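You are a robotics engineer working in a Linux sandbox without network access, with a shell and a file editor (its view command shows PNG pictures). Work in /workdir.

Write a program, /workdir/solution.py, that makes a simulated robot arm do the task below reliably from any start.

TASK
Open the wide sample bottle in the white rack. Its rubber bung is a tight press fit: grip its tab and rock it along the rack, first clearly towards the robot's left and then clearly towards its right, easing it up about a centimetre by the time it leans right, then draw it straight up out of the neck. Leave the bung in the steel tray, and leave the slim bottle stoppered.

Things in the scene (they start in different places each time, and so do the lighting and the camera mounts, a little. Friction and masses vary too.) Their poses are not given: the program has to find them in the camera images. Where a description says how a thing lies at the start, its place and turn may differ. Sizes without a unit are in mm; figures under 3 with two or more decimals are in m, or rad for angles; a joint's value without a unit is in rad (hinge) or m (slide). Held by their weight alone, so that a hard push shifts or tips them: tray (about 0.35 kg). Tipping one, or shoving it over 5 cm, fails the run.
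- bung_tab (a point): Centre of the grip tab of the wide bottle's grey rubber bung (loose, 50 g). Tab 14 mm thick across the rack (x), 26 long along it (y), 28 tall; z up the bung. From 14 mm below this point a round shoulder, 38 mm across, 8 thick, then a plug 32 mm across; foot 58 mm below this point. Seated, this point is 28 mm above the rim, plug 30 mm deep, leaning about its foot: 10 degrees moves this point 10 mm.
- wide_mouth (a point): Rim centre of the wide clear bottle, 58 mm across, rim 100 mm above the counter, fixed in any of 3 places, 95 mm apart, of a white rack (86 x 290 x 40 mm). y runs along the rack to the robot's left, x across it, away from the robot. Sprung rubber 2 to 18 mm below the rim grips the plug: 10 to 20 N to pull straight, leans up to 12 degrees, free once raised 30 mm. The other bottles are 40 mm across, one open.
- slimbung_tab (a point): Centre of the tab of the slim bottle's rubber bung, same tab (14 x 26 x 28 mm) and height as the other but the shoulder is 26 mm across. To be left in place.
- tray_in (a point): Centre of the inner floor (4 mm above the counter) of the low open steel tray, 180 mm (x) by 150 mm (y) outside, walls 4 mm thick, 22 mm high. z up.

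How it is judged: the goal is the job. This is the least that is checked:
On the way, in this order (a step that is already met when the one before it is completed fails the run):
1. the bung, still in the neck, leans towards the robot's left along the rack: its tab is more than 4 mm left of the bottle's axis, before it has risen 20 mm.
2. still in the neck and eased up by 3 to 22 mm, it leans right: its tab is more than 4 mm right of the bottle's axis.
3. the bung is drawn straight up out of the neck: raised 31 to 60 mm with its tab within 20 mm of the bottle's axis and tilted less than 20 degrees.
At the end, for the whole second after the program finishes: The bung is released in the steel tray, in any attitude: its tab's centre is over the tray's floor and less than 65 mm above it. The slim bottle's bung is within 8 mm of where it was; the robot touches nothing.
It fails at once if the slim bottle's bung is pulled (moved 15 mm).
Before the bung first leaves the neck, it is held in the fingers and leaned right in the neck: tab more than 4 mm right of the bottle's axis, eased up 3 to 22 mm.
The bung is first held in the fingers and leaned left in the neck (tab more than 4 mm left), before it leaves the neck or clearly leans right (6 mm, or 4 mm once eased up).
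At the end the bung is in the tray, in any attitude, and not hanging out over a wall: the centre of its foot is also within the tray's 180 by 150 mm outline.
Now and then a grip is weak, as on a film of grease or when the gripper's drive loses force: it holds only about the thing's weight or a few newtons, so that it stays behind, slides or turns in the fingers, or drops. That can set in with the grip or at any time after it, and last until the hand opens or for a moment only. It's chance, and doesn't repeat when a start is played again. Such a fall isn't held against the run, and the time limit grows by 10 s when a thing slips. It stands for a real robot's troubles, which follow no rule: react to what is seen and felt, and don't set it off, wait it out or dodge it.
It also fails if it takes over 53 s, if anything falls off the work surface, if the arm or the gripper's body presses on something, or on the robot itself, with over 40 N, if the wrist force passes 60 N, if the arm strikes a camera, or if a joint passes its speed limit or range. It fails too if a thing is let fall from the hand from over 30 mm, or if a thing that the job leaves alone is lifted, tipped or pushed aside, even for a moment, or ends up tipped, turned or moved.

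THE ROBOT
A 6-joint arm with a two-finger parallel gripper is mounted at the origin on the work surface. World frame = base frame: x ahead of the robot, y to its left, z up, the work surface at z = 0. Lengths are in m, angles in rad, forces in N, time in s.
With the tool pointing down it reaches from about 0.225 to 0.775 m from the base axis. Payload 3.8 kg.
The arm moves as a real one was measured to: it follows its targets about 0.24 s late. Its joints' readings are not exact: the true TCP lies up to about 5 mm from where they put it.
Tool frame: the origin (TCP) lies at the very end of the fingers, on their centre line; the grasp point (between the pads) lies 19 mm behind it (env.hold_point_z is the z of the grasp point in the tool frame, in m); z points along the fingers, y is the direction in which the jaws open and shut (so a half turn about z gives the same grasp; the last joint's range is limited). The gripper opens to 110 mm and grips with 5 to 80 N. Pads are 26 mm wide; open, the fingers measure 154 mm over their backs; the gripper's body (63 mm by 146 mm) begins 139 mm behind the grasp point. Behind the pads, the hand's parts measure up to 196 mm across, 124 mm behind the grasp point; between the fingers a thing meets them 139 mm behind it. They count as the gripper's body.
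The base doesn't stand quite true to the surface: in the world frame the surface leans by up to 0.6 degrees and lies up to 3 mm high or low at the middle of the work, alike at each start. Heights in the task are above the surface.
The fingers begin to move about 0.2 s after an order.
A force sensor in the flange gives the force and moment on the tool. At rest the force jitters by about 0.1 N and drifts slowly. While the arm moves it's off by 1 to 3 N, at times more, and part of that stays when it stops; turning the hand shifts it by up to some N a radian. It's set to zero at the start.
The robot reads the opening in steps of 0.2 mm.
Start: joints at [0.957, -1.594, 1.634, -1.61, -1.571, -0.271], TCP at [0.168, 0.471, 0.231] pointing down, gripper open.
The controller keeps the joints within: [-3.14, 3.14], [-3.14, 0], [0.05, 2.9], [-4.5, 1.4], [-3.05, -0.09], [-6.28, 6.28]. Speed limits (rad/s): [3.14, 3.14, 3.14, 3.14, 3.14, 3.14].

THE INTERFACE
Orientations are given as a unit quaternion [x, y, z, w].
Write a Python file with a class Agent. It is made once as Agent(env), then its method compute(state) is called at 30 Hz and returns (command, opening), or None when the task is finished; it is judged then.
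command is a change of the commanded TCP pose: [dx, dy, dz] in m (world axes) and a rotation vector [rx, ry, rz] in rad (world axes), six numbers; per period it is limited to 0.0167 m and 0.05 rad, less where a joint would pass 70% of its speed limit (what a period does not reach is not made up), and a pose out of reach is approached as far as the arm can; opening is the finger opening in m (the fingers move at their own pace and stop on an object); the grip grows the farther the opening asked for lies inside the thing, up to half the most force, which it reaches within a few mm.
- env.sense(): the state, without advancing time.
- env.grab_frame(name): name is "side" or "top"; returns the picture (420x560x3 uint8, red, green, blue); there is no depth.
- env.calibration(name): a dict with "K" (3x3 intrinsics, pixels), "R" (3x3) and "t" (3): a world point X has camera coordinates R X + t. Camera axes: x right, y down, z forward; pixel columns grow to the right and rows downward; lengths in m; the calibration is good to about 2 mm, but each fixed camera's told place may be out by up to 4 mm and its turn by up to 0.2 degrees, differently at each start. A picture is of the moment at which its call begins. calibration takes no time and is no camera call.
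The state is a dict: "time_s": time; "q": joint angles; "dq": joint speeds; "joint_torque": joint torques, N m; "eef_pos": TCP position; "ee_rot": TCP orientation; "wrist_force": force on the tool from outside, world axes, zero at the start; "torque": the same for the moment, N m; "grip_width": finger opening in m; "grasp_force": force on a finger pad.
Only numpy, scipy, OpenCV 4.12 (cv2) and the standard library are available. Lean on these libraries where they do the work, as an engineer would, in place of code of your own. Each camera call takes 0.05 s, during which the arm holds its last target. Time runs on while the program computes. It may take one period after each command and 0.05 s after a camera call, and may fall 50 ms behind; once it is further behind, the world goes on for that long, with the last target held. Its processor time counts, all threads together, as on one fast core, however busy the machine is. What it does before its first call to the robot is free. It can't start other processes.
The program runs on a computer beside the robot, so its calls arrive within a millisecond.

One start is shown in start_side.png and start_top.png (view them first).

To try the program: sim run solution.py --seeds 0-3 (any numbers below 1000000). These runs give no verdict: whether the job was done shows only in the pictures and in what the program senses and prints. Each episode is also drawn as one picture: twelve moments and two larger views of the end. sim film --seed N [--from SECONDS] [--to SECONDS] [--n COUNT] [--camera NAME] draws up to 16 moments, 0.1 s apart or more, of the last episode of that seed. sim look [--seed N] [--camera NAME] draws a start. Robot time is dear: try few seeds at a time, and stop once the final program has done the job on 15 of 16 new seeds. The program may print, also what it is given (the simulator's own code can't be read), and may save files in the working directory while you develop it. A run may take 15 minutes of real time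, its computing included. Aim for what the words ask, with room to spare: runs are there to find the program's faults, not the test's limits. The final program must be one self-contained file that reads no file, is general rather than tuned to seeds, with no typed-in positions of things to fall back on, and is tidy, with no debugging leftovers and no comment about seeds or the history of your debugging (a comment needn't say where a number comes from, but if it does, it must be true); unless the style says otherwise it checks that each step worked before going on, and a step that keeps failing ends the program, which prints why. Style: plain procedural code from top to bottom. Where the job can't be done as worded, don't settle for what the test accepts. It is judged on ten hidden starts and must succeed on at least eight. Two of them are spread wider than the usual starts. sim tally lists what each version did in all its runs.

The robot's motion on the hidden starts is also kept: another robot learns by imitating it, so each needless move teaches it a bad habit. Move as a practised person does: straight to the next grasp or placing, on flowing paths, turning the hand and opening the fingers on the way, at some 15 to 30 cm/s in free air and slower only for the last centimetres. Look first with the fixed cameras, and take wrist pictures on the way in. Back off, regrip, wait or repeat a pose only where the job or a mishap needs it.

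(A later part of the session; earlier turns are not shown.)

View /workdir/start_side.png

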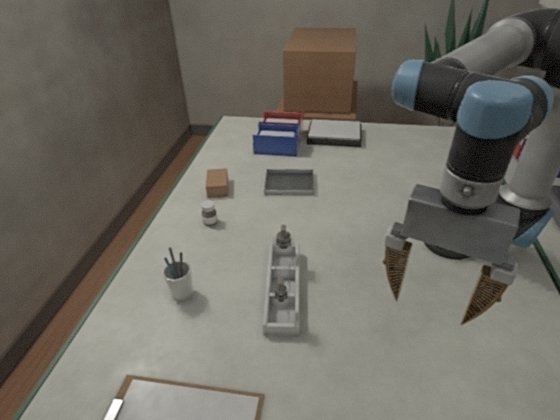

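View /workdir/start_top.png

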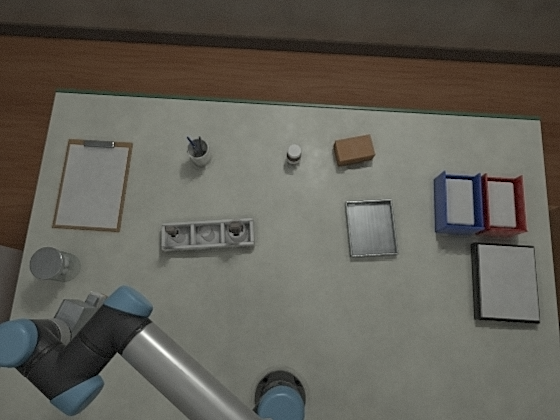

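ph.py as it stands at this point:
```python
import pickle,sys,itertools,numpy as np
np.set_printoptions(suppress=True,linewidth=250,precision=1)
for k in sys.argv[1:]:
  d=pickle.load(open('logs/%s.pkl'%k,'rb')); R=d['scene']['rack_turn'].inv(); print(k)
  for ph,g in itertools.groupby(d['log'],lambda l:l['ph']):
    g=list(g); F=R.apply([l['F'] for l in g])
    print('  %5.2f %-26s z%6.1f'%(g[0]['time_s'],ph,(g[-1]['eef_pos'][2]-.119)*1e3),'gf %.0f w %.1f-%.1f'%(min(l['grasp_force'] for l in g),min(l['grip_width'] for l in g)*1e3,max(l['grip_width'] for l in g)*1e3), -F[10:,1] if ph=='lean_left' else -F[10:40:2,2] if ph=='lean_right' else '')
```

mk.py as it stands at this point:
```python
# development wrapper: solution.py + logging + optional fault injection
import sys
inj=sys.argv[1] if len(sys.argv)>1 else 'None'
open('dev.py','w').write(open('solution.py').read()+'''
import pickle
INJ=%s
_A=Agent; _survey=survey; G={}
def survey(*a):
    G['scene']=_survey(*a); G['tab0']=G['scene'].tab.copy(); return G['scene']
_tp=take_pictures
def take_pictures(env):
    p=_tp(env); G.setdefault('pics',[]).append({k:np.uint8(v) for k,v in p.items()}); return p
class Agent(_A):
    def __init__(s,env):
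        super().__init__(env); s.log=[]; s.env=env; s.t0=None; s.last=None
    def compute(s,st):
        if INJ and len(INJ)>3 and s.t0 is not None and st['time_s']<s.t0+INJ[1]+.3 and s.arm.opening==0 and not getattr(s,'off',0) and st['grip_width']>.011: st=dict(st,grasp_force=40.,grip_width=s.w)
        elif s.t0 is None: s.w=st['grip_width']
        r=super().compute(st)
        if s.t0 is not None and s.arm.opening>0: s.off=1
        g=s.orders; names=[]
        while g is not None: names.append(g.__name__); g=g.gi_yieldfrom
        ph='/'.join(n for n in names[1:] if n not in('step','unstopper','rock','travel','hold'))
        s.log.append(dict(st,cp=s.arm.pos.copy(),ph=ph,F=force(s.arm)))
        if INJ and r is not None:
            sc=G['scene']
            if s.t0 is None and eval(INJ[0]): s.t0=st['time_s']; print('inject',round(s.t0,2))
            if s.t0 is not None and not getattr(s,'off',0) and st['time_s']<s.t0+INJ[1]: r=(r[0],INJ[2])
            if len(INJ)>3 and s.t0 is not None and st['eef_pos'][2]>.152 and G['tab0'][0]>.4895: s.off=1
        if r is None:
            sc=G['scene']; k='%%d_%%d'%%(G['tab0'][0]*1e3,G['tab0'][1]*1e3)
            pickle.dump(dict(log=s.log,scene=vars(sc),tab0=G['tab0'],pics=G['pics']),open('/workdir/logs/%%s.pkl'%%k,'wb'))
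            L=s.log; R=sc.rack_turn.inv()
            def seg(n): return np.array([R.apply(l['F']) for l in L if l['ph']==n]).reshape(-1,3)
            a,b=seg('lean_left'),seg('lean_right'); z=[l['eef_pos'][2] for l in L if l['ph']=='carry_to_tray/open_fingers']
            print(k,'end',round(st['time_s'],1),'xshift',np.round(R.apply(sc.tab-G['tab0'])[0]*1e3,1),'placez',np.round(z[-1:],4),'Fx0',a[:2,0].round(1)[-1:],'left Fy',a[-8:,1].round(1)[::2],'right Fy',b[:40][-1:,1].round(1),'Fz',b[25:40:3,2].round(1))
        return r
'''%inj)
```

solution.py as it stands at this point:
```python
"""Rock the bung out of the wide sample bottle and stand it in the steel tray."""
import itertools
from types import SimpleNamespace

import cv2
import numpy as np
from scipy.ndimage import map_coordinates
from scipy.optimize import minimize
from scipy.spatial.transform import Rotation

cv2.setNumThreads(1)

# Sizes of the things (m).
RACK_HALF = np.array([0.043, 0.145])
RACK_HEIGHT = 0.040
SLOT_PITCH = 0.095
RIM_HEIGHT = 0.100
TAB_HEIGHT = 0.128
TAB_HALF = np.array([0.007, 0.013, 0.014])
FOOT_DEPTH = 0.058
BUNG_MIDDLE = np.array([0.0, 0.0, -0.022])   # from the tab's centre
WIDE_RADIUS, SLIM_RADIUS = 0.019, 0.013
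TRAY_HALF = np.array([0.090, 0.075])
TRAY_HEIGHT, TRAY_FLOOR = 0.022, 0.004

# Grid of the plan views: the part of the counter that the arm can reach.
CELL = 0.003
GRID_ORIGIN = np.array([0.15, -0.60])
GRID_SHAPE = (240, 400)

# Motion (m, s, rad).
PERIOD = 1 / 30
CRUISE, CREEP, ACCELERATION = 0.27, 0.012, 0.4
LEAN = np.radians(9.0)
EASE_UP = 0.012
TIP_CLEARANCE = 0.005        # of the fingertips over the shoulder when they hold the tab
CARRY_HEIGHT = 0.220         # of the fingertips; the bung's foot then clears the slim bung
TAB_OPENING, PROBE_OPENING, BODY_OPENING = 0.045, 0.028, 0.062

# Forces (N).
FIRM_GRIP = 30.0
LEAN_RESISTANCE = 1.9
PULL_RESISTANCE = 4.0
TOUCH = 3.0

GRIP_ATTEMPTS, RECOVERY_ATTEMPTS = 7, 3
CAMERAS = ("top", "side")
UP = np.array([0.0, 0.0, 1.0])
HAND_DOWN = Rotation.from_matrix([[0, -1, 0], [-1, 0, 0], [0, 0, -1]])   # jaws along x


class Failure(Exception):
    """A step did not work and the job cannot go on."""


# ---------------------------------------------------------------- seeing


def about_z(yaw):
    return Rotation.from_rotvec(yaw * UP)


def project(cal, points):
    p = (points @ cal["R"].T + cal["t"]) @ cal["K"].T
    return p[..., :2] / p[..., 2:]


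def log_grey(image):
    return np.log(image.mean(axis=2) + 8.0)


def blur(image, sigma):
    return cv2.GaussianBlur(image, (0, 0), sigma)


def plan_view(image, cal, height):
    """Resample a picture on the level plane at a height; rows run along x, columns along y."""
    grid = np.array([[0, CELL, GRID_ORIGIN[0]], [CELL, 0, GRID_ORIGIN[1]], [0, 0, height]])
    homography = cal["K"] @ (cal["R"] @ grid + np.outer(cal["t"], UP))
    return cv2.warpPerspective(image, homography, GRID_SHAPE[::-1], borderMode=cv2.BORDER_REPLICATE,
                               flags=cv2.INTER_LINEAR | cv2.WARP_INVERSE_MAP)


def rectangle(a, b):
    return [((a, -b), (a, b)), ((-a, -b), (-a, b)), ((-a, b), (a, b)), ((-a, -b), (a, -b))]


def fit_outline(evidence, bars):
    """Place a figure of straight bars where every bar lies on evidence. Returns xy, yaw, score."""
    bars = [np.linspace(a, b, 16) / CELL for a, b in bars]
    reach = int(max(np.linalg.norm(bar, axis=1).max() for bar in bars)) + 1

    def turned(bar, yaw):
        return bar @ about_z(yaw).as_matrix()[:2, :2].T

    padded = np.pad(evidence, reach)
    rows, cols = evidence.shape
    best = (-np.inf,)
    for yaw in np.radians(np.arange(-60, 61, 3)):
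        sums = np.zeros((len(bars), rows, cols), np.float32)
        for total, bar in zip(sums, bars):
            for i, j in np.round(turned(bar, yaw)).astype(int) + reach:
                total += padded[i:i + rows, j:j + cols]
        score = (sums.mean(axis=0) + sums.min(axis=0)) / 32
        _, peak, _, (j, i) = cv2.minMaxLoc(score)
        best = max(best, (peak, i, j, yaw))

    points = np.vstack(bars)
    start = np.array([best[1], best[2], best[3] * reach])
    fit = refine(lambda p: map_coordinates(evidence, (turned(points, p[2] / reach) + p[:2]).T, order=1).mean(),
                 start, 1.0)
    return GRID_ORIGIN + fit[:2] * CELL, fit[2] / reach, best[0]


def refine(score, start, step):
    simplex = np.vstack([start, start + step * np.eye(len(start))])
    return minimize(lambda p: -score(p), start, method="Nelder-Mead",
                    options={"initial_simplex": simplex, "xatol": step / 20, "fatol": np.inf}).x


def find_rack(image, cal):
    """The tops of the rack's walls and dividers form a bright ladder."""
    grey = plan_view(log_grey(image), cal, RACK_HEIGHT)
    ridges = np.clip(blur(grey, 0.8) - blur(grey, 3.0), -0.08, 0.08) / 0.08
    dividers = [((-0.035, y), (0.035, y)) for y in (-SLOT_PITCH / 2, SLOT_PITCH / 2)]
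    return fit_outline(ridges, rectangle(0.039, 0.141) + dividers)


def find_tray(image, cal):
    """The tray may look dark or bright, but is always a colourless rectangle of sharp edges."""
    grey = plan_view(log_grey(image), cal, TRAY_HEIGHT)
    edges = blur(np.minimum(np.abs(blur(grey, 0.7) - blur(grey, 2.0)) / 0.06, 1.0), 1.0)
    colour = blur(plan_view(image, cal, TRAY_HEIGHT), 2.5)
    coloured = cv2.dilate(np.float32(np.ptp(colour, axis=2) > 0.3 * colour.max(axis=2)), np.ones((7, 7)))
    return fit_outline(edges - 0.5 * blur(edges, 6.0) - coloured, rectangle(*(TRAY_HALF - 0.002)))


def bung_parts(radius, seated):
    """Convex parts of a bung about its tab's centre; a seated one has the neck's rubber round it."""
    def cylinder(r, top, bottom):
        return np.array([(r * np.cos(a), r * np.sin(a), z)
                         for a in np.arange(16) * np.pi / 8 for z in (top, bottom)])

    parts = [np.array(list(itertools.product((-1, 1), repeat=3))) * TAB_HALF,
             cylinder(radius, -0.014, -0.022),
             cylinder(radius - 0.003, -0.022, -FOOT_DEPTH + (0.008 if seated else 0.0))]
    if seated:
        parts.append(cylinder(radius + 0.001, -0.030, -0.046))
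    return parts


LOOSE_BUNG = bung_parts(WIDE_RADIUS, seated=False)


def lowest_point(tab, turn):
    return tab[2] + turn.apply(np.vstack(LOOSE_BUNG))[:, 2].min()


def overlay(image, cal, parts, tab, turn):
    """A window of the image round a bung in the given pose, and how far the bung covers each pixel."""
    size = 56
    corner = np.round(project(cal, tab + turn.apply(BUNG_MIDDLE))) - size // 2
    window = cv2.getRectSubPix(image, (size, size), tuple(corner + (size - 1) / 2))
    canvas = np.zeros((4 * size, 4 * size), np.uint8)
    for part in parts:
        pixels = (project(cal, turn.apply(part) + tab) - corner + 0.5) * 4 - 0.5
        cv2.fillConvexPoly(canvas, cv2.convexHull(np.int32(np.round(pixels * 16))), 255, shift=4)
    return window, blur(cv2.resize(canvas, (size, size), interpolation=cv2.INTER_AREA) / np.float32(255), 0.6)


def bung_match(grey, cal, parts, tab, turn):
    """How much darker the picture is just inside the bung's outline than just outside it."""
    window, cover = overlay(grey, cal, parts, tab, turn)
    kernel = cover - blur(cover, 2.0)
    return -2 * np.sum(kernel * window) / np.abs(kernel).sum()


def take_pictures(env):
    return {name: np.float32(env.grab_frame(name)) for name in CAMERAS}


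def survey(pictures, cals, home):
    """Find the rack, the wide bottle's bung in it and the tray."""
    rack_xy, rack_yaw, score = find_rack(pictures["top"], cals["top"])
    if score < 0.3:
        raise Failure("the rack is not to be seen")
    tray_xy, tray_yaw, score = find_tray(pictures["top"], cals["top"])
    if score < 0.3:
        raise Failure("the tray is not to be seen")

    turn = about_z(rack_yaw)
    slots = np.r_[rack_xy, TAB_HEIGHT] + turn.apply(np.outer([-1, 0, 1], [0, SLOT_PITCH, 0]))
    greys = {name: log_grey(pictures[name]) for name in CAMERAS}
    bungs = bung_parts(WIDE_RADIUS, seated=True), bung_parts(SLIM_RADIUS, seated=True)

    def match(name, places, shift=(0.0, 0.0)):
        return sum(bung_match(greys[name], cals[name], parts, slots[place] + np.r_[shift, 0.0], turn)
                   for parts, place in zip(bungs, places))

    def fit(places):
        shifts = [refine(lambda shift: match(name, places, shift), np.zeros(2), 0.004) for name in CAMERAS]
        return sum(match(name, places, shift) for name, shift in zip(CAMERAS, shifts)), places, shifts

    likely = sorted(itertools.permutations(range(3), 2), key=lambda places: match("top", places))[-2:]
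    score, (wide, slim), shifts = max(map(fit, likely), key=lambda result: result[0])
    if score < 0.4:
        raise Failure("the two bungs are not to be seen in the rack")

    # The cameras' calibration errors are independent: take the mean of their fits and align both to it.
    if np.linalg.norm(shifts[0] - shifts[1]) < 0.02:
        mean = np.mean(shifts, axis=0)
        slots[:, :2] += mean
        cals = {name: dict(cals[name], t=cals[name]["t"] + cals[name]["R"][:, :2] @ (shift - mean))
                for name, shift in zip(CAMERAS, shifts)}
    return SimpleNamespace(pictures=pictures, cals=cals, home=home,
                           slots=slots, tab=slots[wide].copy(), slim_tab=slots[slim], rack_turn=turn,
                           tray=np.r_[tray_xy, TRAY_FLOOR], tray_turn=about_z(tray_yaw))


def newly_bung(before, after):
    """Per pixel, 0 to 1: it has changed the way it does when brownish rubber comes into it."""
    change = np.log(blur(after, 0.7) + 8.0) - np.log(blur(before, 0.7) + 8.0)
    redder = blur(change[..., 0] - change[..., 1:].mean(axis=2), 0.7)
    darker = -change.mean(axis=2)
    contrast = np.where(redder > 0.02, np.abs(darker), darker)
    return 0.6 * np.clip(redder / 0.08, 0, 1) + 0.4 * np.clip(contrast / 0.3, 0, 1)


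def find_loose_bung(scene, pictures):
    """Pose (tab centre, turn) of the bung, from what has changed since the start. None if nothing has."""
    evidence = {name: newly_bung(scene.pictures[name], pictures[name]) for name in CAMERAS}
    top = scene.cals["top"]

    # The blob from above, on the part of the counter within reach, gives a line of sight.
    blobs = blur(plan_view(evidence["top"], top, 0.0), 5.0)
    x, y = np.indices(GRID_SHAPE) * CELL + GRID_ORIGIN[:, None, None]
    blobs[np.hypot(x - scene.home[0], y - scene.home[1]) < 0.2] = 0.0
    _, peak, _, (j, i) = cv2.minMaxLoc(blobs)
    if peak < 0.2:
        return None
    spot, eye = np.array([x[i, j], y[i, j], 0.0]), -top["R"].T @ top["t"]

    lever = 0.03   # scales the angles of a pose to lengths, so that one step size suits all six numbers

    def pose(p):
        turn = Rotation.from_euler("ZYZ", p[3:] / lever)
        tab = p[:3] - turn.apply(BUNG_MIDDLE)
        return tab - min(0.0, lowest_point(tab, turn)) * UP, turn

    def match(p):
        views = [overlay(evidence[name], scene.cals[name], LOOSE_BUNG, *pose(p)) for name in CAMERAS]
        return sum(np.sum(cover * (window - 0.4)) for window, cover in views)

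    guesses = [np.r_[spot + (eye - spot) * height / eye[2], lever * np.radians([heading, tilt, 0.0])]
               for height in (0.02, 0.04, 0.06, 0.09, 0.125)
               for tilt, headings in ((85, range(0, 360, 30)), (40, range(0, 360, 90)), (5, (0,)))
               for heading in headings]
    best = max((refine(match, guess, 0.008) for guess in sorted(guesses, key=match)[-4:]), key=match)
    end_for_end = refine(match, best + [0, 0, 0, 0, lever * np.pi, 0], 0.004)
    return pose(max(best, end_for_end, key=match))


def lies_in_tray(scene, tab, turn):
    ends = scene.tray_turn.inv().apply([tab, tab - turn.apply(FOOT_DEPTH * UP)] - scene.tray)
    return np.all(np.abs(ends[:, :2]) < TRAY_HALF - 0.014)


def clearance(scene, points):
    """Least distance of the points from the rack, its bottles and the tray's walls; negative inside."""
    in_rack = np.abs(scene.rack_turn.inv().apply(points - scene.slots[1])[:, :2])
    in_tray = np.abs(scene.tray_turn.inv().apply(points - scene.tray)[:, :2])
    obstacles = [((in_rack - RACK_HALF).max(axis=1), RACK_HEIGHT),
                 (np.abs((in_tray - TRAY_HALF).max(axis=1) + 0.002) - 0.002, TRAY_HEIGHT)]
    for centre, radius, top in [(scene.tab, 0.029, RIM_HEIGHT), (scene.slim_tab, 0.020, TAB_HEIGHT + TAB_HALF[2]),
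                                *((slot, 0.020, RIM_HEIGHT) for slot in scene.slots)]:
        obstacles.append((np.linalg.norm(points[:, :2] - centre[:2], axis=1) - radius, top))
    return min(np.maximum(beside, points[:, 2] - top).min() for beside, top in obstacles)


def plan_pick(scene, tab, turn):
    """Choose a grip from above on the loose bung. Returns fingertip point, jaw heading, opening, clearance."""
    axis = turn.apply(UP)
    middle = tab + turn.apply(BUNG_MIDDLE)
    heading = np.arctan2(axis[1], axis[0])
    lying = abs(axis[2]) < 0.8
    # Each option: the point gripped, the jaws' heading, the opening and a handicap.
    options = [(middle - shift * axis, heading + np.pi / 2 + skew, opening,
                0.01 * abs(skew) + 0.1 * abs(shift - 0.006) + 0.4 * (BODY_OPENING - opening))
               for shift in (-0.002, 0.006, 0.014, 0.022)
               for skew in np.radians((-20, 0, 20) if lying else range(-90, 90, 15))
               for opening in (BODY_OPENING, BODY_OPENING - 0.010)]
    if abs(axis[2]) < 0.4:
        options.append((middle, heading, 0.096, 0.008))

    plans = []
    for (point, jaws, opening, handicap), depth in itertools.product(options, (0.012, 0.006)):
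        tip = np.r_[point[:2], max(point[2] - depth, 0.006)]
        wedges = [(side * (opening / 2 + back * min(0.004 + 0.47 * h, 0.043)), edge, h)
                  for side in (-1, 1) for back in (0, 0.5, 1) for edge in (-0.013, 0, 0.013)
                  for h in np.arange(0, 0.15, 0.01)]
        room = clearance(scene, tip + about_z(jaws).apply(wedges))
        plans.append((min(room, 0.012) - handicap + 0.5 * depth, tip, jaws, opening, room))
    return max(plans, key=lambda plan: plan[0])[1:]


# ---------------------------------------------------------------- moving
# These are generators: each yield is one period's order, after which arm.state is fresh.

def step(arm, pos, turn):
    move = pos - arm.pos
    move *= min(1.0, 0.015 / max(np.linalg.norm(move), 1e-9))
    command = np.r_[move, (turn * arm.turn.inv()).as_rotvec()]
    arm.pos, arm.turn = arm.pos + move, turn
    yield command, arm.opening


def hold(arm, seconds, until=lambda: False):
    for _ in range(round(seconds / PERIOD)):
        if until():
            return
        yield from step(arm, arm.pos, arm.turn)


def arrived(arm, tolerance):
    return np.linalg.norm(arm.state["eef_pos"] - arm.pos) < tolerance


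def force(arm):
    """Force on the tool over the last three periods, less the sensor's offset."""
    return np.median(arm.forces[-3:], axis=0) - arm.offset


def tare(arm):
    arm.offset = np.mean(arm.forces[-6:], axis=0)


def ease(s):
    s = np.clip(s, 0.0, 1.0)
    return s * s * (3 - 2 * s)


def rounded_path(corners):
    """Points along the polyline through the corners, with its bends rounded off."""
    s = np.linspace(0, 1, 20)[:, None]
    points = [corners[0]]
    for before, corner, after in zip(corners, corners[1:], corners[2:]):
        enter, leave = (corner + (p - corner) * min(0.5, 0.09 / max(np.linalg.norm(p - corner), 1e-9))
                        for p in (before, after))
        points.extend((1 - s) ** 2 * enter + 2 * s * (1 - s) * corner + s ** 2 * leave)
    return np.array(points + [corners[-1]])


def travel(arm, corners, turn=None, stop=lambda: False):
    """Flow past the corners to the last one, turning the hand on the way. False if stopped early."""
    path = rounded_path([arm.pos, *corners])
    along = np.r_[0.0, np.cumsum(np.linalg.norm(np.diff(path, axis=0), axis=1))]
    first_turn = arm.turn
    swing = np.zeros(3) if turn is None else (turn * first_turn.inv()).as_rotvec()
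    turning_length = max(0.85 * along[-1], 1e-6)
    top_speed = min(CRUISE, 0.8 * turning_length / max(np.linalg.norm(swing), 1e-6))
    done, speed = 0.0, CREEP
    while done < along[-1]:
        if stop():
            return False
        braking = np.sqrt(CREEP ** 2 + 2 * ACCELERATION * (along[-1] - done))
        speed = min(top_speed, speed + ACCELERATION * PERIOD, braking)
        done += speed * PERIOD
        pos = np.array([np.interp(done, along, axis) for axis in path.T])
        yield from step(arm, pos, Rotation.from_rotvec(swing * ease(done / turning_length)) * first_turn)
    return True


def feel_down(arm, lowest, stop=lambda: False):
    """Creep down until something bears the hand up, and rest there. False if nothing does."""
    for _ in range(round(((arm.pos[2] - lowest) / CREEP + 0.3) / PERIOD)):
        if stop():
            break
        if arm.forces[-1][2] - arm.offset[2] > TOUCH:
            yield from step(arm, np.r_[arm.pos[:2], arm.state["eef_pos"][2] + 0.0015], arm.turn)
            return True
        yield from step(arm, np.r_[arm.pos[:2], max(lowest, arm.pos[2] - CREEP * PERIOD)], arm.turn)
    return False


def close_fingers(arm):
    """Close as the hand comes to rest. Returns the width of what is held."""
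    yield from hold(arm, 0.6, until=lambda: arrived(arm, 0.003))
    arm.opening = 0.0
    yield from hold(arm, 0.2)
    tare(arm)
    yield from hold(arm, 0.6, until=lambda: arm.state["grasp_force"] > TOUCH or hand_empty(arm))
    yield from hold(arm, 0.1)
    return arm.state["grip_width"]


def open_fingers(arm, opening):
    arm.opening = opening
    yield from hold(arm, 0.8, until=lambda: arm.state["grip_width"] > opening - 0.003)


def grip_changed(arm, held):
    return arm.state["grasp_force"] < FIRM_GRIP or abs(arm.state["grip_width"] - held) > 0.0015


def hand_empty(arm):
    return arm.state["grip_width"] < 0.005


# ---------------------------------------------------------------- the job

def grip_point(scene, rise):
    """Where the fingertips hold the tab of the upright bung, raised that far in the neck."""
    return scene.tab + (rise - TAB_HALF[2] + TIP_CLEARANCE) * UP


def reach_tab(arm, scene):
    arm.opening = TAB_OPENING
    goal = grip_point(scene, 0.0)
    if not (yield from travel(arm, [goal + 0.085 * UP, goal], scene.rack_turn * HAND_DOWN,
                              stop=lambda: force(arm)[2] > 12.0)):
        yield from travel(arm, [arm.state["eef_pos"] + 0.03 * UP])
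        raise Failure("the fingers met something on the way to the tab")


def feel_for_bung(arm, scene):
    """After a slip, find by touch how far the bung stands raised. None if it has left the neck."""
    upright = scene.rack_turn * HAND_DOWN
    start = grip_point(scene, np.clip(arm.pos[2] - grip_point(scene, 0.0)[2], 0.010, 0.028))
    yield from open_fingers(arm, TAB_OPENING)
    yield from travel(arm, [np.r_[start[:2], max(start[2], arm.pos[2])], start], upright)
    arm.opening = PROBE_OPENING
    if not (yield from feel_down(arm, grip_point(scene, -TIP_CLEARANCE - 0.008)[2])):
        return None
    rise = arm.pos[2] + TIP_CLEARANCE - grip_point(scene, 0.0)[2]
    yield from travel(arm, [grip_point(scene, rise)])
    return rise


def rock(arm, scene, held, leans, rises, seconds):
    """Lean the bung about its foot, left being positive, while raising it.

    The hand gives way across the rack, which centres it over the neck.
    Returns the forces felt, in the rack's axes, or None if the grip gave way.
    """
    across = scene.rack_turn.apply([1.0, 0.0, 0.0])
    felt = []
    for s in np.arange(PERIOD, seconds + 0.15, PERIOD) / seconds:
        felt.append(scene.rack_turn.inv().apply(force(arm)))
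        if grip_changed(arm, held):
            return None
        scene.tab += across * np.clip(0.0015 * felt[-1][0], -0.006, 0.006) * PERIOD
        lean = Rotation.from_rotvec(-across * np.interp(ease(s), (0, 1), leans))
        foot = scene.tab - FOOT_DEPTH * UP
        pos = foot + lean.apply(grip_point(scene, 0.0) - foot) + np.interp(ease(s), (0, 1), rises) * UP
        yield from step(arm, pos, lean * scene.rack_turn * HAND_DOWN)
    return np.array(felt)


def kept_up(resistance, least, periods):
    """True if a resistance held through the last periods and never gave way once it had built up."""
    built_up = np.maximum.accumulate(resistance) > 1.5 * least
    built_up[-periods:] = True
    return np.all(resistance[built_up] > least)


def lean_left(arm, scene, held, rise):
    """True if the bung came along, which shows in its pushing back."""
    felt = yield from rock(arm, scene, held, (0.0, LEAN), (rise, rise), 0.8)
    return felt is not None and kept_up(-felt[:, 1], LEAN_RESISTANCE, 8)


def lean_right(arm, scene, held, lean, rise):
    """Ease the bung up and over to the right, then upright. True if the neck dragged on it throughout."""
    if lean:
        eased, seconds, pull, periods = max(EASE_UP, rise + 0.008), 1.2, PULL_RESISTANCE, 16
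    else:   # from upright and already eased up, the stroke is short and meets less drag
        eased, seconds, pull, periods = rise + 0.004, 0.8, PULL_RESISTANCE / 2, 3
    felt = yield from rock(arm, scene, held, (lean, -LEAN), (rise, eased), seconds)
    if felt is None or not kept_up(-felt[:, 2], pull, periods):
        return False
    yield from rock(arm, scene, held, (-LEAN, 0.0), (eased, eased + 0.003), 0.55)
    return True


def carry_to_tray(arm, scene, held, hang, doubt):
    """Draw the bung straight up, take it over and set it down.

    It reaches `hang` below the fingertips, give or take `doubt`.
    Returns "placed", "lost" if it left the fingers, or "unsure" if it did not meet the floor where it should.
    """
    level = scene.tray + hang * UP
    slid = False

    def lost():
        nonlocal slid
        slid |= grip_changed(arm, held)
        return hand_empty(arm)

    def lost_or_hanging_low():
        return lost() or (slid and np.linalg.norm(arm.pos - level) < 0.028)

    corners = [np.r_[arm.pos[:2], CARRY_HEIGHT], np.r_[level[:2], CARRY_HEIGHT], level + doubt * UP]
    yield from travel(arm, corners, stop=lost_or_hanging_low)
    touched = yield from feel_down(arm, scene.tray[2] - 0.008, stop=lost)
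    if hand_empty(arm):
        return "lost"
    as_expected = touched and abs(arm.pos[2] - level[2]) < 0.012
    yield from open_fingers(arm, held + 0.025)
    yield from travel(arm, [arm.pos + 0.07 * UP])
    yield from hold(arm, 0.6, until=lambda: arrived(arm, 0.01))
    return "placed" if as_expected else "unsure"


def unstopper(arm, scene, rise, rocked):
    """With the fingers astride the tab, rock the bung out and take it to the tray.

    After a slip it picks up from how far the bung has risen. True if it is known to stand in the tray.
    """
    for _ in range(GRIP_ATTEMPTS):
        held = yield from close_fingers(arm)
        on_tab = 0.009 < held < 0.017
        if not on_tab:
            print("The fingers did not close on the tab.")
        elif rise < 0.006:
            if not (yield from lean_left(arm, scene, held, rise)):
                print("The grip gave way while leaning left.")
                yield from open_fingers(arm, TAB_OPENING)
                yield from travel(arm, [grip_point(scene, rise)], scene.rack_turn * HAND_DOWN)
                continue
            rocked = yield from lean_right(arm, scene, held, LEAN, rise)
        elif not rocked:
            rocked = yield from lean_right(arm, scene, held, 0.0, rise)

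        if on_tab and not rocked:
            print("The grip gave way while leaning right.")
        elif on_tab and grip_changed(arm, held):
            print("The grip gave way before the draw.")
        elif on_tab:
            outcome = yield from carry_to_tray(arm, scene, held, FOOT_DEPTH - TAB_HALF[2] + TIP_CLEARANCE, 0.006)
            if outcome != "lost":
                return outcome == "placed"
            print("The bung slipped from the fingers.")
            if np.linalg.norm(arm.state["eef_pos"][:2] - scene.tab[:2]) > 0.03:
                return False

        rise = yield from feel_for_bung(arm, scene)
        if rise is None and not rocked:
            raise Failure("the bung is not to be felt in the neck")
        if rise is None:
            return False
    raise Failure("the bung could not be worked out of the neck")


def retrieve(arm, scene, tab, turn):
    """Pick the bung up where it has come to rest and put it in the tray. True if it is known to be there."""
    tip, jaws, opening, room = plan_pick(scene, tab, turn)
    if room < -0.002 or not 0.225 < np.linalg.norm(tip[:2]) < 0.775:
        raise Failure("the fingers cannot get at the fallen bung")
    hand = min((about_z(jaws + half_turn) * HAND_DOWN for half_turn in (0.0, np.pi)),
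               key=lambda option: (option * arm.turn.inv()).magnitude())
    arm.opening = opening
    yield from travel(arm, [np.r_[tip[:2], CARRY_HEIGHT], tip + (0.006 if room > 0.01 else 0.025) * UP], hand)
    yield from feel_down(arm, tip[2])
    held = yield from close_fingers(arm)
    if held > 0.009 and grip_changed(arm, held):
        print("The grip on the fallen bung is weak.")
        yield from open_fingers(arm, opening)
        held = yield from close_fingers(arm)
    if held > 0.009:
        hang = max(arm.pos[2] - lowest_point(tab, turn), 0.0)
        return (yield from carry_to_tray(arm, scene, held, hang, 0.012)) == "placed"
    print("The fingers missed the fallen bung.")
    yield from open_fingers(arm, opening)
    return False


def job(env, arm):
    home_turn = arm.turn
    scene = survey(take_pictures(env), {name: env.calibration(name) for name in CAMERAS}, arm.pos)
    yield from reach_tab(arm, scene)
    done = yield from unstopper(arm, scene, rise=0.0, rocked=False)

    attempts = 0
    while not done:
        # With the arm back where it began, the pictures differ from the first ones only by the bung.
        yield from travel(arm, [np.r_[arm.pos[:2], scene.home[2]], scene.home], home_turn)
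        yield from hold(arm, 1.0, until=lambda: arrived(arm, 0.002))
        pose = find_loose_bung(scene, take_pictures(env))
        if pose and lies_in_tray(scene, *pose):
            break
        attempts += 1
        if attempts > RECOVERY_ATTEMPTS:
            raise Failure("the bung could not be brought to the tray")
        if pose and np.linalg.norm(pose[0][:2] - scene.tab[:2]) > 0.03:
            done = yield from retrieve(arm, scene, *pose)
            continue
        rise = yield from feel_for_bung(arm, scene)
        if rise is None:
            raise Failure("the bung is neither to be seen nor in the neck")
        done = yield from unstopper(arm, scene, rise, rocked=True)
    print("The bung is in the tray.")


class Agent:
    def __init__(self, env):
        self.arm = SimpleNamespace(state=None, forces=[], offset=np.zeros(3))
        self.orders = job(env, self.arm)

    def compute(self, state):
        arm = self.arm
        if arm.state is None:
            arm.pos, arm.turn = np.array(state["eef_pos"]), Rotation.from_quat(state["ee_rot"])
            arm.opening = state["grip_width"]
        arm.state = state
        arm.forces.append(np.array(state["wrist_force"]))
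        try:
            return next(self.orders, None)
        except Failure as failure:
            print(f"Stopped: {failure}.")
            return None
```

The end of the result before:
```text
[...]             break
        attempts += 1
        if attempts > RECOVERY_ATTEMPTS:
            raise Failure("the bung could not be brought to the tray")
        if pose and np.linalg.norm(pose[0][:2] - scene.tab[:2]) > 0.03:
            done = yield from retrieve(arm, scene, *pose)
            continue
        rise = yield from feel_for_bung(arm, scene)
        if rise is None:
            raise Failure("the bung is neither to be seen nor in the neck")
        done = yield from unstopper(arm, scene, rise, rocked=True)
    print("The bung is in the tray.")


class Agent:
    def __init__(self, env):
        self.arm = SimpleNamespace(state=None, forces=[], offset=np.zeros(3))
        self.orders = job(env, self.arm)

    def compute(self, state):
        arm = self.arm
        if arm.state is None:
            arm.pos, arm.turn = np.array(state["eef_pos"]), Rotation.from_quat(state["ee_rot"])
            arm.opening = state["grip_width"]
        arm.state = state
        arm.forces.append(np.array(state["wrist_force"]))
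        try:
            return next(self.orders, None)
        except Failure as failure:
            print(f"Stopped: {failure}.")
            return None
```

```bash
cd /workdir; python3 mk.py; cp dev.py dev2.py; cat >> dev2.py <<'E'
def job(env,arm):
    ht=arm.turn; tp=lambda:np.mean([np.float32(env.grab_frame('top')) for _ in range(4)],0)
    ims=[tp()]
    scene=survey(take_pictures(env),{n:env.calibration(n) for n in CAMERAS},arm.pos)
    for k in (0,1):
        yield from reach_tab(arm,scene)
        held=yield from close_fingers(arm)
        print('left',(yield from lean_left(arm,scene,held,0.)))
        if k: yield from rock(arm,scene,held,(LEAN,-LEAN),(0,.008),1.2)
        yield from open_fingers(arm,.045)
        yield from travel(arm,[np.r_[arm.pos[:2],.231],scene.home],ht); yield from hold(arm,.6)
        ims.append(tp())
    pickle.dump((ims,vars(scene),G['tab0']),open('/workdir/lean%d.pkl'%(G['tab0'][0]*1e3),'wb'))
E
sim run dev2.py --seeds 3-4 | grep -v printed
cat > sb.py <<'E'
import pickle,glob
from solution import *
O=[]
for f in glob.glob('lean[0-9]*.pkl'):
  ims,sc,tab=pickle.load(open(f,'rb')); c=sc['cals']['top']; R=sc['rack_turn']; o=[]
  for im in ims:
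    u=np.round(project(c,tab)).astype(int)-[15,13]
    w=cv2.resize((im[u[1]:u[1]+30,u[0]:u[0]+30,::-1]*1.8).clip(0,255).astype('uint8'),None,fx=14,fy=14,interpolation=cv2.INTER_CUBIC)
    cv2.polylines(w,[cv2.convexHull(np.int32((project(c,R.apply(LOOSE_BUNG[0][1::2])+tab)-u+.5)*14))],True,(0,0,255))
    o.append(w)
  O.append(np.hstack(o))
cv2.imwrite('pics/o.png',np.vstack(O))
E
python3 sb.py
```

View /workdir/pics/o.png

```text
seed 3: ran (21.45 s, 0.25 s of it while the program computed)
  peaks (forces smoothed over 0.04 s; joint_speed as a share of its limit): {'wrist_N': 16.44, 'joint_speed': 0.33}
    left True
    left True
    487_-69 end 19.9 xshift -0.3 placez [] Fx0 [-2.] left Fy [-4.6 -4.5 -5.2 -5.1] right Fy [] Fz []
seed 4: ran (17.75 s, 0.28 s of it while the program computed)
  peaks (forces smoothed over 0.04 s; joint_speed as a share of its limit): {'wrist_N': 11.15, 'joint_speed': 0.22}
    left False
    left True
    487_254 end 16.2 xshift 1.1 placez [] Fx0 [0.5] left Fy [-4.7 -4.7 -4.6 -4.9] right Fy [] Fz []
seed 3 drawn, picture: /workdir/pics/film_87_3.png
seed 4 drawn, picture: /workdir/pics/film_87_4.png
2 run
```

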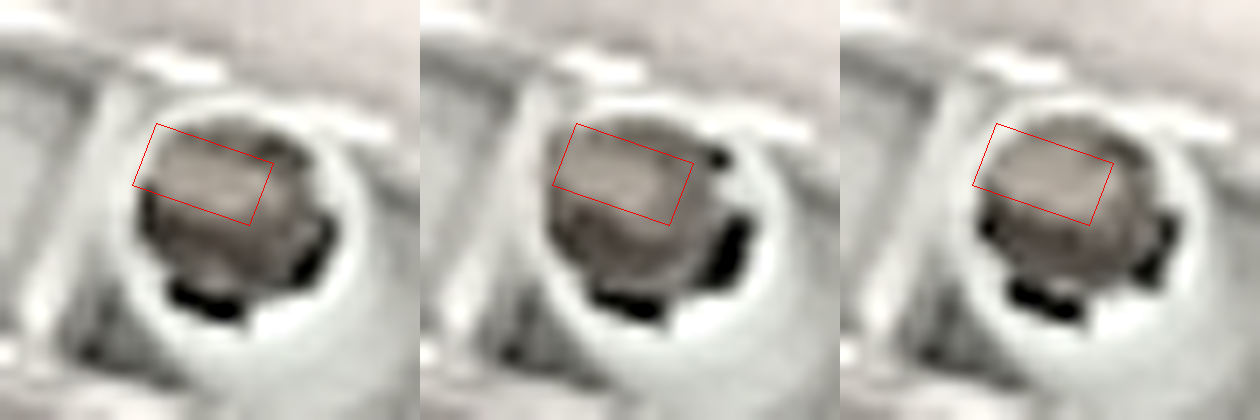

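```bash
cd /workdir; python3 ph.py 487_254 | head -8; python3 - <<'E'
s=open('solution.py').read()
s=s.replace("LEAN = np.radians(9.0)\n","LEAN = np.radians(10.0)\nLEAN_KEPT = np.radians(4.5)  # let go while leaning, the bung springs only part of the way back\n")
s=s.replace("slim_tab=slots[slim], rack_turn=turn,\n","slim_tab=slots[slim], rack_turn=turn,\n                           lean=0.0, rise=0.0,\n")
a=s.index('def grip_point'); b=s.index('def carry_to_tray')
s=s[:a]+'''def grip_pose(scene, lean, rise):
    """The hand's pose on the tab of the bung, leaning about its foot (left is positive) and raised."""
    turn = scene.rack_turn * Rotation.from_rotvec([-lean, 0.0, 0.0])
    return scene.tab + (rise - FOOT_DEPTH) * UP + turn.apply(TIPS_OVER_FOOT * UP), turn * HAND_DOWN


def reach_tab(arm, scene):
    arm.opening = TAB_OPENING
    goal, turn = grip_pose(scene, 0.0, 0.0)
    if not (yield from travel(arm, [goal + 0.085 * UP, goal], turn, stop=lambda: force(arm)[2] > 12.0)):
        yield from travel(arm, [arm.state["eef_pos"] + 0.03 * UP])
        raise Failure("the fingers met something on the way to the tab")


def realign(arm, scene):
    """Bring the open fingers astride the tab as the bung now stands."""
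    goal, turn = grip_pose(scene, scene.lean, scene.rise)
    yield from travel(arm, [goal], turn)


def feel_for_bung(arm, scene):
    """After a slip, feel for the shoulder to learn how far the bung has risen. False if it is gone."""
    seated, _ = grip_pose(scene, scene.lean, 0.0)
    start, turn = grip_pose(scene, scene.lean, np.clip(arm.pos[2] - seated[2], 0.010, 0.028))
    yield from open_fingers(arm, TAB_OPENING)
    yield from travel(arm, [np.r_[start[:2], max(start[2], arm.pos[2])], start], turn)
    arm.opening = PROBE_OPENING
    if not (yield from feel_down(arm, seated[2] - TIP_CLEARANCE - 0.008)):
        return False
    scene.rise = arm.pos[2] + TIP_CLEARANCE - seated[2]
    yield from realign(arm, scene)
    return True


def rock(arm, scene, held, lean, rise, seconds, resistance, due):
    """Take the bung to a new lean and rise. The hand gives way across the rack, which centres it.

    The bung is coming along as long as it resists with more than the force `resistance` (rack's axes),
    which has to build up within the share `due` of the stroke. False if the grip gives way.
    """
    across = scene.rack_turn.apply([1.0, 0.0, 0.0])
    first_lean, first_rise, built_up = scene.lean, scene.rise, False
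    for s in np.arange(PERIOD, seconds + 0.15, PERIOD) / seconds:
        felt = scene.rack_turn.inv().apply(force(arm))
        margin = felt @ resistance / (resistance @ resistance)
        built_up |= margin > 1.5 or s > due
        if grip_changed(arm, held) or (built_up and margin < 1.0):
            scene.lean = np.clip(scene.lean, -LEAN_KEPT, LEAN_KEPT)
            return False
        if margin > 1.0:
            scene.lean = np.arcsin((scene.rack_turn.inv() * Rotation.from_quat(arm.state["ee_rot"])).apply(-UP)[1])
        scene.tab += across * np.clip(0.0015 * felt[0], -0.006, 0.006) * PERIOD
        yield from step(arm, *grip_pose(scene, first_lean + (lean - first_lean) * ease(s),
                                        first_rise + (rise - first_rise) * ease(s)))
    scene.lean, scene.rise = lean, rise
    return True


def lean_left(arm, scene, held):
    return (yield from rock(arm, scene, held, LEAN, scene.rise, 0.8, np.array([0, -LEAN_RESISTANCE, 0]), 0.95))


def lean_right(arm, scene, held):
    if scene.rise < RISEN:
        rise, seconds, pull, due = max(EASE_UP, scene.rise + 0.008), 1.2, PULL_RESISTANCE, 0.7
    else:   # what is left of an interrupted stroke is short and meets less drag
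        rise, seconds, pull, due = scene.rise + 0.004, 0.8, PULL_RESISTANCE / 2, 1.1
    return (yield from rock(arm, scene, held, -LEAN, rise, seconds, -pull * UP, due))


def straighten(arm, scene, held):
    return (yield from rock(arm, scene, held, 0.0, scene.rise + 0.002, 0.55, -PULL_RESISTANCE / 2 * UP, np.inf))


'''+s[b:]
a=s.index('def unstopper'); b=s.index('def retrieve')
s=s[:a]+'''def unstopper(arm, scene, rocked):
    """With the fingers astride the tab, rock the bung out and take it to the tray.

    After a slip it picks up from where the bung has got to. True if it is known to stand in the tray.
    """
    for _ in range(GRIP_ATTEMPTS):
        held = yield from close_fingers(arm)
        on_tab = 0.009 < held < 0.017
        if on_tab and scene.rise < RISEN:
            rocked = False
            if not (yield from lean_left(arm, scene, held)):
                print("The grip gave way while leaning left.")
                yield from open_fingers(arm, TAB_OPENING)
                yield from realign(arm, scene)
                continue
        if on_tab and not rocked:
            rocked = yield from lean_right(arm, scene, held)

        if not on_tab:
            print("The fingers did not close on the tab.")
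        elif not rocked:
            print("The grip gave way while leaning right.")
        elif grip_changed(arm, held) or (scene.lean and not (yield from straighten(arm, scene, held))):
            print("The grip gave way before the draw.")
        else:
            outcome = yield from carry_to_tray(arm, scene, held, TIPS_OVER_FOOT, 0.006)
            if outcome != "lost":
                return outcome == "placed"
            print("The bung slipped from the fingers.")
            if np.linalg.norm(arm.state["eef_pos"][:2] - scene.tab[:2]) > 0.03:
                return False

        if not (yield from feel_for_bung(arm, scene)):
            if rocked:
                return False
            raise Failure("the bung is not to be felt in the neck")
    raise Failure("the bung could not be worked out of the neck")


'''+s[b:]
s=s.replace("rise=0.0, rocked=False)","rocked=False)")
s=s.replace('''            continue
        rise = yield from feel_for_bung(arm, scene)
        if rise is None:
            raise Failure("the bung is neither to be seen nor in the neck")
        done = yield from unstopper(arm, scene, rise, rocked=True)
''','''        elif (yield from feel_for_bung(arm, scene)):
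            done = yield from unstopper(arm, scene, rocked=True)
        else:
            raise Failure("the bung is neither to be seen nor in the neck")
''')
s=s.replace("EASE_UP = 0.012\n","EASE_UP = 0.012\nRISEN = 0.006                # a bung found lower than this after a slip is rocked anew\n")
s=s.replace("CARRY_HEIGHT = 0.220 ","TIPS_OVER_FOOT = FOOT_DEPTH - TAB_HALF[2] + TIP_CLEARANCE\nCARRY_HEIGHT = 0.220 ")
s=s.replace("seeing\n\n\ndef","seeing\n\ndef")
# a turn on the spot must not be rushed
s=s.replace('''    along = np.r_[0.0, np.cumsum(np.linalg.norm(np.diff(path, axis=0), axis=1))]
    first_turn = arm.turn
    swing = np.zeros(3) if turn is None else (turn * first_turn.inv()).as_rotvec()
    turning_length = max(0.85 * along[-1], 1e-6)
''','''    along = np.r_[0.0, np.cumsum(np.linalg.norm(np.diff(path, axis=0), axis=1) + 1e-6)]
    first_turn = arm.turn
    swing = np.zeros(3) if turn is None else (turn * first_turn.inv()).as_rotvec()
    turning_length = 0.85 * along[-1]
''').replace("0.8 * turning_length / max","0.6 * turning_length / max")
open('solution.py','w').write(s)
m=open('mk.py').read()
m=m.replace("F=force(s.arm)))","F=force(s.arm),lean=G['scene'].lean if 'scene' in G else 0))")
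open('mk.py','w').write(m)
E
python3 mk.py "('(ph==\"lean_left\" and sc.lean>.09, ph==\"lean_left\" and sc.lean>.04, ph==\"lean_right\" and sc.lean<.15, ph==\"lean_right\" and sc.lean<0, ph==\"lean_right\" and sc.lean<-.05, ph==\"straighten\")[[652,579,490,488,487,558].index(min([652,579,490,488,487,558],key=lambda x:abs(x+.5-G[\"tab0\"][0]*1e3)))]',0.5,0.0145)"
cat >> dev.py <<'E'
_rock=rock
def rock(arm,scene,held,lean,rise,*a):
    l0=scene.lean; r0=scene.rise
    r=yield from _rock(arm,scene,held,lean,rise,*a)
    print('  rock %.1f/%.1f -> %.1f/%.1f'%(np.degrees(l0),r0*1e3,np.degrees(lean),rise*1e3),r,'F',scene.rack_turn.inv().apply(force(arm)).round(1))
    if r and lean: G.setdefault('ims',[]).append((ENV.grab_frame('side'),lean,rise)); pickle.dump((G['ims'],vars(scene),G['tab0']),open('/workdir/lean%d_%d.pkl'%tuple(G['tab0'][:2]*1e3),'wb'))
    return r
rock.__name__='rock'
_B=Agent
class Agent(_B):
    def __init__(s,env):
        global ENV; ENV=env; super().__init__(env)
E
rm lean*.pkl logs/*; sim run dev.py --seeds 0-5 | grep -v printed
cat > sb.py <<'E'
import pickle,glob
from solution import *
O=[]
for f in sorted(glob.glob('lean[0-9]*.pkl')):
  ims,sc,tab=pickle.load(open(f,'rb')); c=sc['cals']['side']; R=sc['rack_turn']; o=[]
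  for im,l,h in ([i for i in ims if i[1]>0][-1],[i for i in ims if i[1]<0][-1]):
    u=project(c,tab).astype(int)-[15,8]
    w=cv2.resize((im[u[1]:u[1]+30,u[0]:u[0]+30,::-1]*1.5).clip(0,255).astype('uint8'),None,fx=14,fy=14,interpolation=cv2.INTER_CUBIC)
    T=Rotation.from_rotvec(-l*R.apply([1,0,0]))*R
    for (t,TT,col) in((tab+h*UP,R,(255,200,0)),(tab-.058*UP+T.apply(.058*UP)+h*UP,T,(0,0,255))):
        cv2.polylines(w,[cv2.convexHull(np.int32((project(c,TT.apply(LOOSE_BUNG[1])+t)-u+.5)*14))],True,col)
    cv2.putText(w,f[4:-4]+(' L' if l>0 else ' R'),(5,20),0,.7,(0,160,0),2); o.append(w)
  O.append(np.hstack(o))
cv2.imwrite('pics/o.png',np.vstack([np.hstack(O[i:i+2]) for i in range(0,len(O),2)]))
E
python3 sb.py
```

View /workdir/pics/o.png

```text
487_254
   0.00 reach_tab                  z  22.2 gf 0 w 45.0-110.5 
   2.82 close_fingers              z   0.2 gf 0 w 11.7-45.0 
   3.52 lean_left                  z   0.2 gf 40 w 11.2-11.7 [1.6 2.  2.3 2.4 2.8 3.1 3.2 3.4 3.5 3.8 4.1 4.1 4.  3.8]
   4.32 open_fingers               z  -0.6 gf 0 w 11.0-40.0 
   4.68                            z 112.1 gf 0 w 42.5-45.0 
   7.58 reach_tab                  z  22.1 gf 0 w 45.0-45.0 
  10.02 close_fingers              z   0.2 gf 0 w 10.9-45.0 
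seed 0: ran (14.76 s, 0.29 s of it while the program computed)
  peaks (forces smoothed over 0.04 s; joint_speed as a share of its limit): {'wrist_N': 13.88, 'joint_speed': 0.2}
    inject 4.69
      rock 0.0/0.0 -> 10.0/0.0 False F [-0.1 -4.3  6.6]
    The grip gave way while leaning left.
      rock 4.5/0.0 -> 10.0/0.0 True F [-0.1 -5.1  3.3]
      rock 10.0/0.0 -> -10.0/12.0 True F [-0.6  3.3 -7.1]
      rock -10.0/12.0 -> 0.0/14.0 True F [-0.5 -0.5 -5.2]
    The bung is in the tray.
    652_146 end 13.5 xshift -0.2 placez [0.056] Fx0 [-0.7] left Fy [-3.9 -4.1 -4.7 -5. ] right Fy [3.4] Fz [-8.6 -8.  -7.9 -7.8 -7.1]
seed 1: ran (18.79 s, 0.26 s of it while the program computed)
  peaks (forces smoothed over 0.04 s; joint_speed as a share of its limit): {'wrist_N': 9.32, 'joint_speed': 0.32}
    inject 4.36
      rock 0.0/0.0 -> 10.0/0.0 False F [ 0.4 -2.8  6.7]
    The grip gave way while leaning left.
      rock 4.5/0.0 -> 10.0/0.0 False F [ 1.  -0.5 -0.6]
    The grip gave way while leaning left.
      rock 4.5/0.0 -> 10.0/0.0 True F [ 0.1 -4.4  2. ]
      rock 10.0/0.0 -> -10.0/12.0 False F [-0.1  1.1 -8. ]
    The grip gave way while leaning right.
      rock -4.5/6.4 -> -10.0/10.4 True F [-0.4  2.4 -7.6]
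      rock -10.0/10.4 -> 0.0/12.4 True F [ 0.  -1.1 -3.6]
    The bung is in the tray.
    579_103 end 17.5 xshift 2.7 placez [0.0522] Fx0 [1.8] left Fy [-4.1 -4.3 -4.7 -4.8] right Fy [0.3] Fz [-8.3 -8.4 -8.4 -8.  -2.1]
seed 2: ran (17.07 s, 0.19 s of it while the program computed)
  peaks (forces smoothed over 0.04 s; joint_speed as a share of its limit): {'wrist_N': 13.05, 'joint_speed': 0.2}
      rock 0.0/0.0 -> 10.0/0.0 True F [-0.6 -4.4 10. ]
    inject 4.74
      rock 10.0/0.0 -> -10.0/12.0 False F [-0.1  0.4 -9.3]
    The grip gave way while leaning right.
      rock 3.7/0.1 -> 10.0/0.1 True F [-0.4 -5.7  0.7]
      rock 10.0/0.1 -> -10.0/12.0 True F [-0.6  4.  -8.3]
      rock -10.0/12.0 -> 0.0/14.0 True F [-0.  -0.3 -5.9]
    The bung is in the tray.
    490_219 end 15.8 xshift -4.0 placez [0.0523] Fx0 [-5.9] left Fy [-4.3 -4.9 -5.3 -5.4] right Fy [0.5] Fz [ 0.7 -0.5 -4.8 -8.  -8.8]
seed 3: ran (15.85 s, 0.28 s of it while the program computed)
  peaks (forces smoothed over 0.04 s; joint_speed as a share of its limit): {'wrist_N': 17.4, 'joint_speed': 0.31}
      rock 0.0/0.0 -> 10.0/0.0 True F [-0.6 -3.7 16.9]
    inject 6.03
      rock 10.0/0.0 -> -10.0/12.0 False F [-0.4  1.  -8.9]
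    The grip gave way while leaning right.
      rock -4.5/6.4 -> -10.0/10.4 True F [-0.3  2.7 -8.1]
      rock -10.0/10.4 -> 0.0/12.4 True F [-0.7 -2.3 -3.8]
    The bung is in the tray.
    488_-69 end 14.6 xshift -0.4 placez [0.0527] Fx0 [-1.9] left Fy [-2.6 -3.2 -3.2 -3.5] right Fy [0.4] Fz [-9.3 -9.2 -8.8 -1.5 -1.6]
seed 4: ran (15.89 s, 0.26 s of it while the program computed)
  peaks (forces smoothed over 0.04 s; joint_speed as a share of its limit): {'wrist_N': 13.92, 'joint_speed': 0.2}
      rock 0.0/0.0 -> 10.0/0.0 True F [-0.3 -4.6 11.2]
    inject 5.24
      rock 10.0/0.0 -> -10.0/12.0 False F [-0.2  2.9 -8.1]
    The grip gave way while leaning right.
      rock -4.5/6.8 -> -10.0/10.8 True F [-0.1  2.9 -7. ]
      rock -10.0/10.8 -> 0.0/12.8 True F [-0.1 -1.3 -3.3]
    The bung is in the tray.
    487_254 end 14.6 xshift 1.5 placez [0.0532] Fx0 [0.1] left Fy [-3.6 -3.9 -3.9 -4.3] right Fy [1.4] Fz [-8.7 -8.3 -8.2 -8.1 -2. ]
seed 5: ran (15.49 s, 0.29 s of it while the program computed)
  peaks (forces smoothed over 0.04 s; joint_speed as a share of its limit): {'wrist_N': 15.24, 'joint_speed': 0.21}
      rock 0.0/0.0 -> 10.0/0.0 True F [-0.4 -3.1 10.6]
      rock 10.0/0.0 -> -10.0/12.0 True F [-0.5  2.6 -7.5]
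    inject 5.84
      rock -10.0/12.0 -> 0.0/14.0 False F [-0.2  2.8 -8. ]
    The grip gave way before the draw.
      rock -4.5/7.6 -> 0.0/9.6 True F [ 0.5  0.2 -6.1]
    The bung is in the tray.
    558_268 end 14.2 xshift 0.4 placez [0.0536] Fx0 [-0.6] left Fy [-2.8 -2.8 -3.  -3. ] right Fy [2.8] Fz [-9.3 -8.7 -8.2 -8.2 -7.5]
seed 0 drawn, picture: /workdir/pics/film_93_0.png
seed 1 drawn, picture: /workdir/pics/film_93_1.png
seed 2 drawn, picture: /workdir/pics/film_93_2.png
seed 3 drawn, picture: /workdir/pics/film_93_3.png
seed 4 drawn, picture: /workdir/pics/film_93_4.png
seed 5 drawn, picture: /workdir/pics/film_93_5.png
6 run
```

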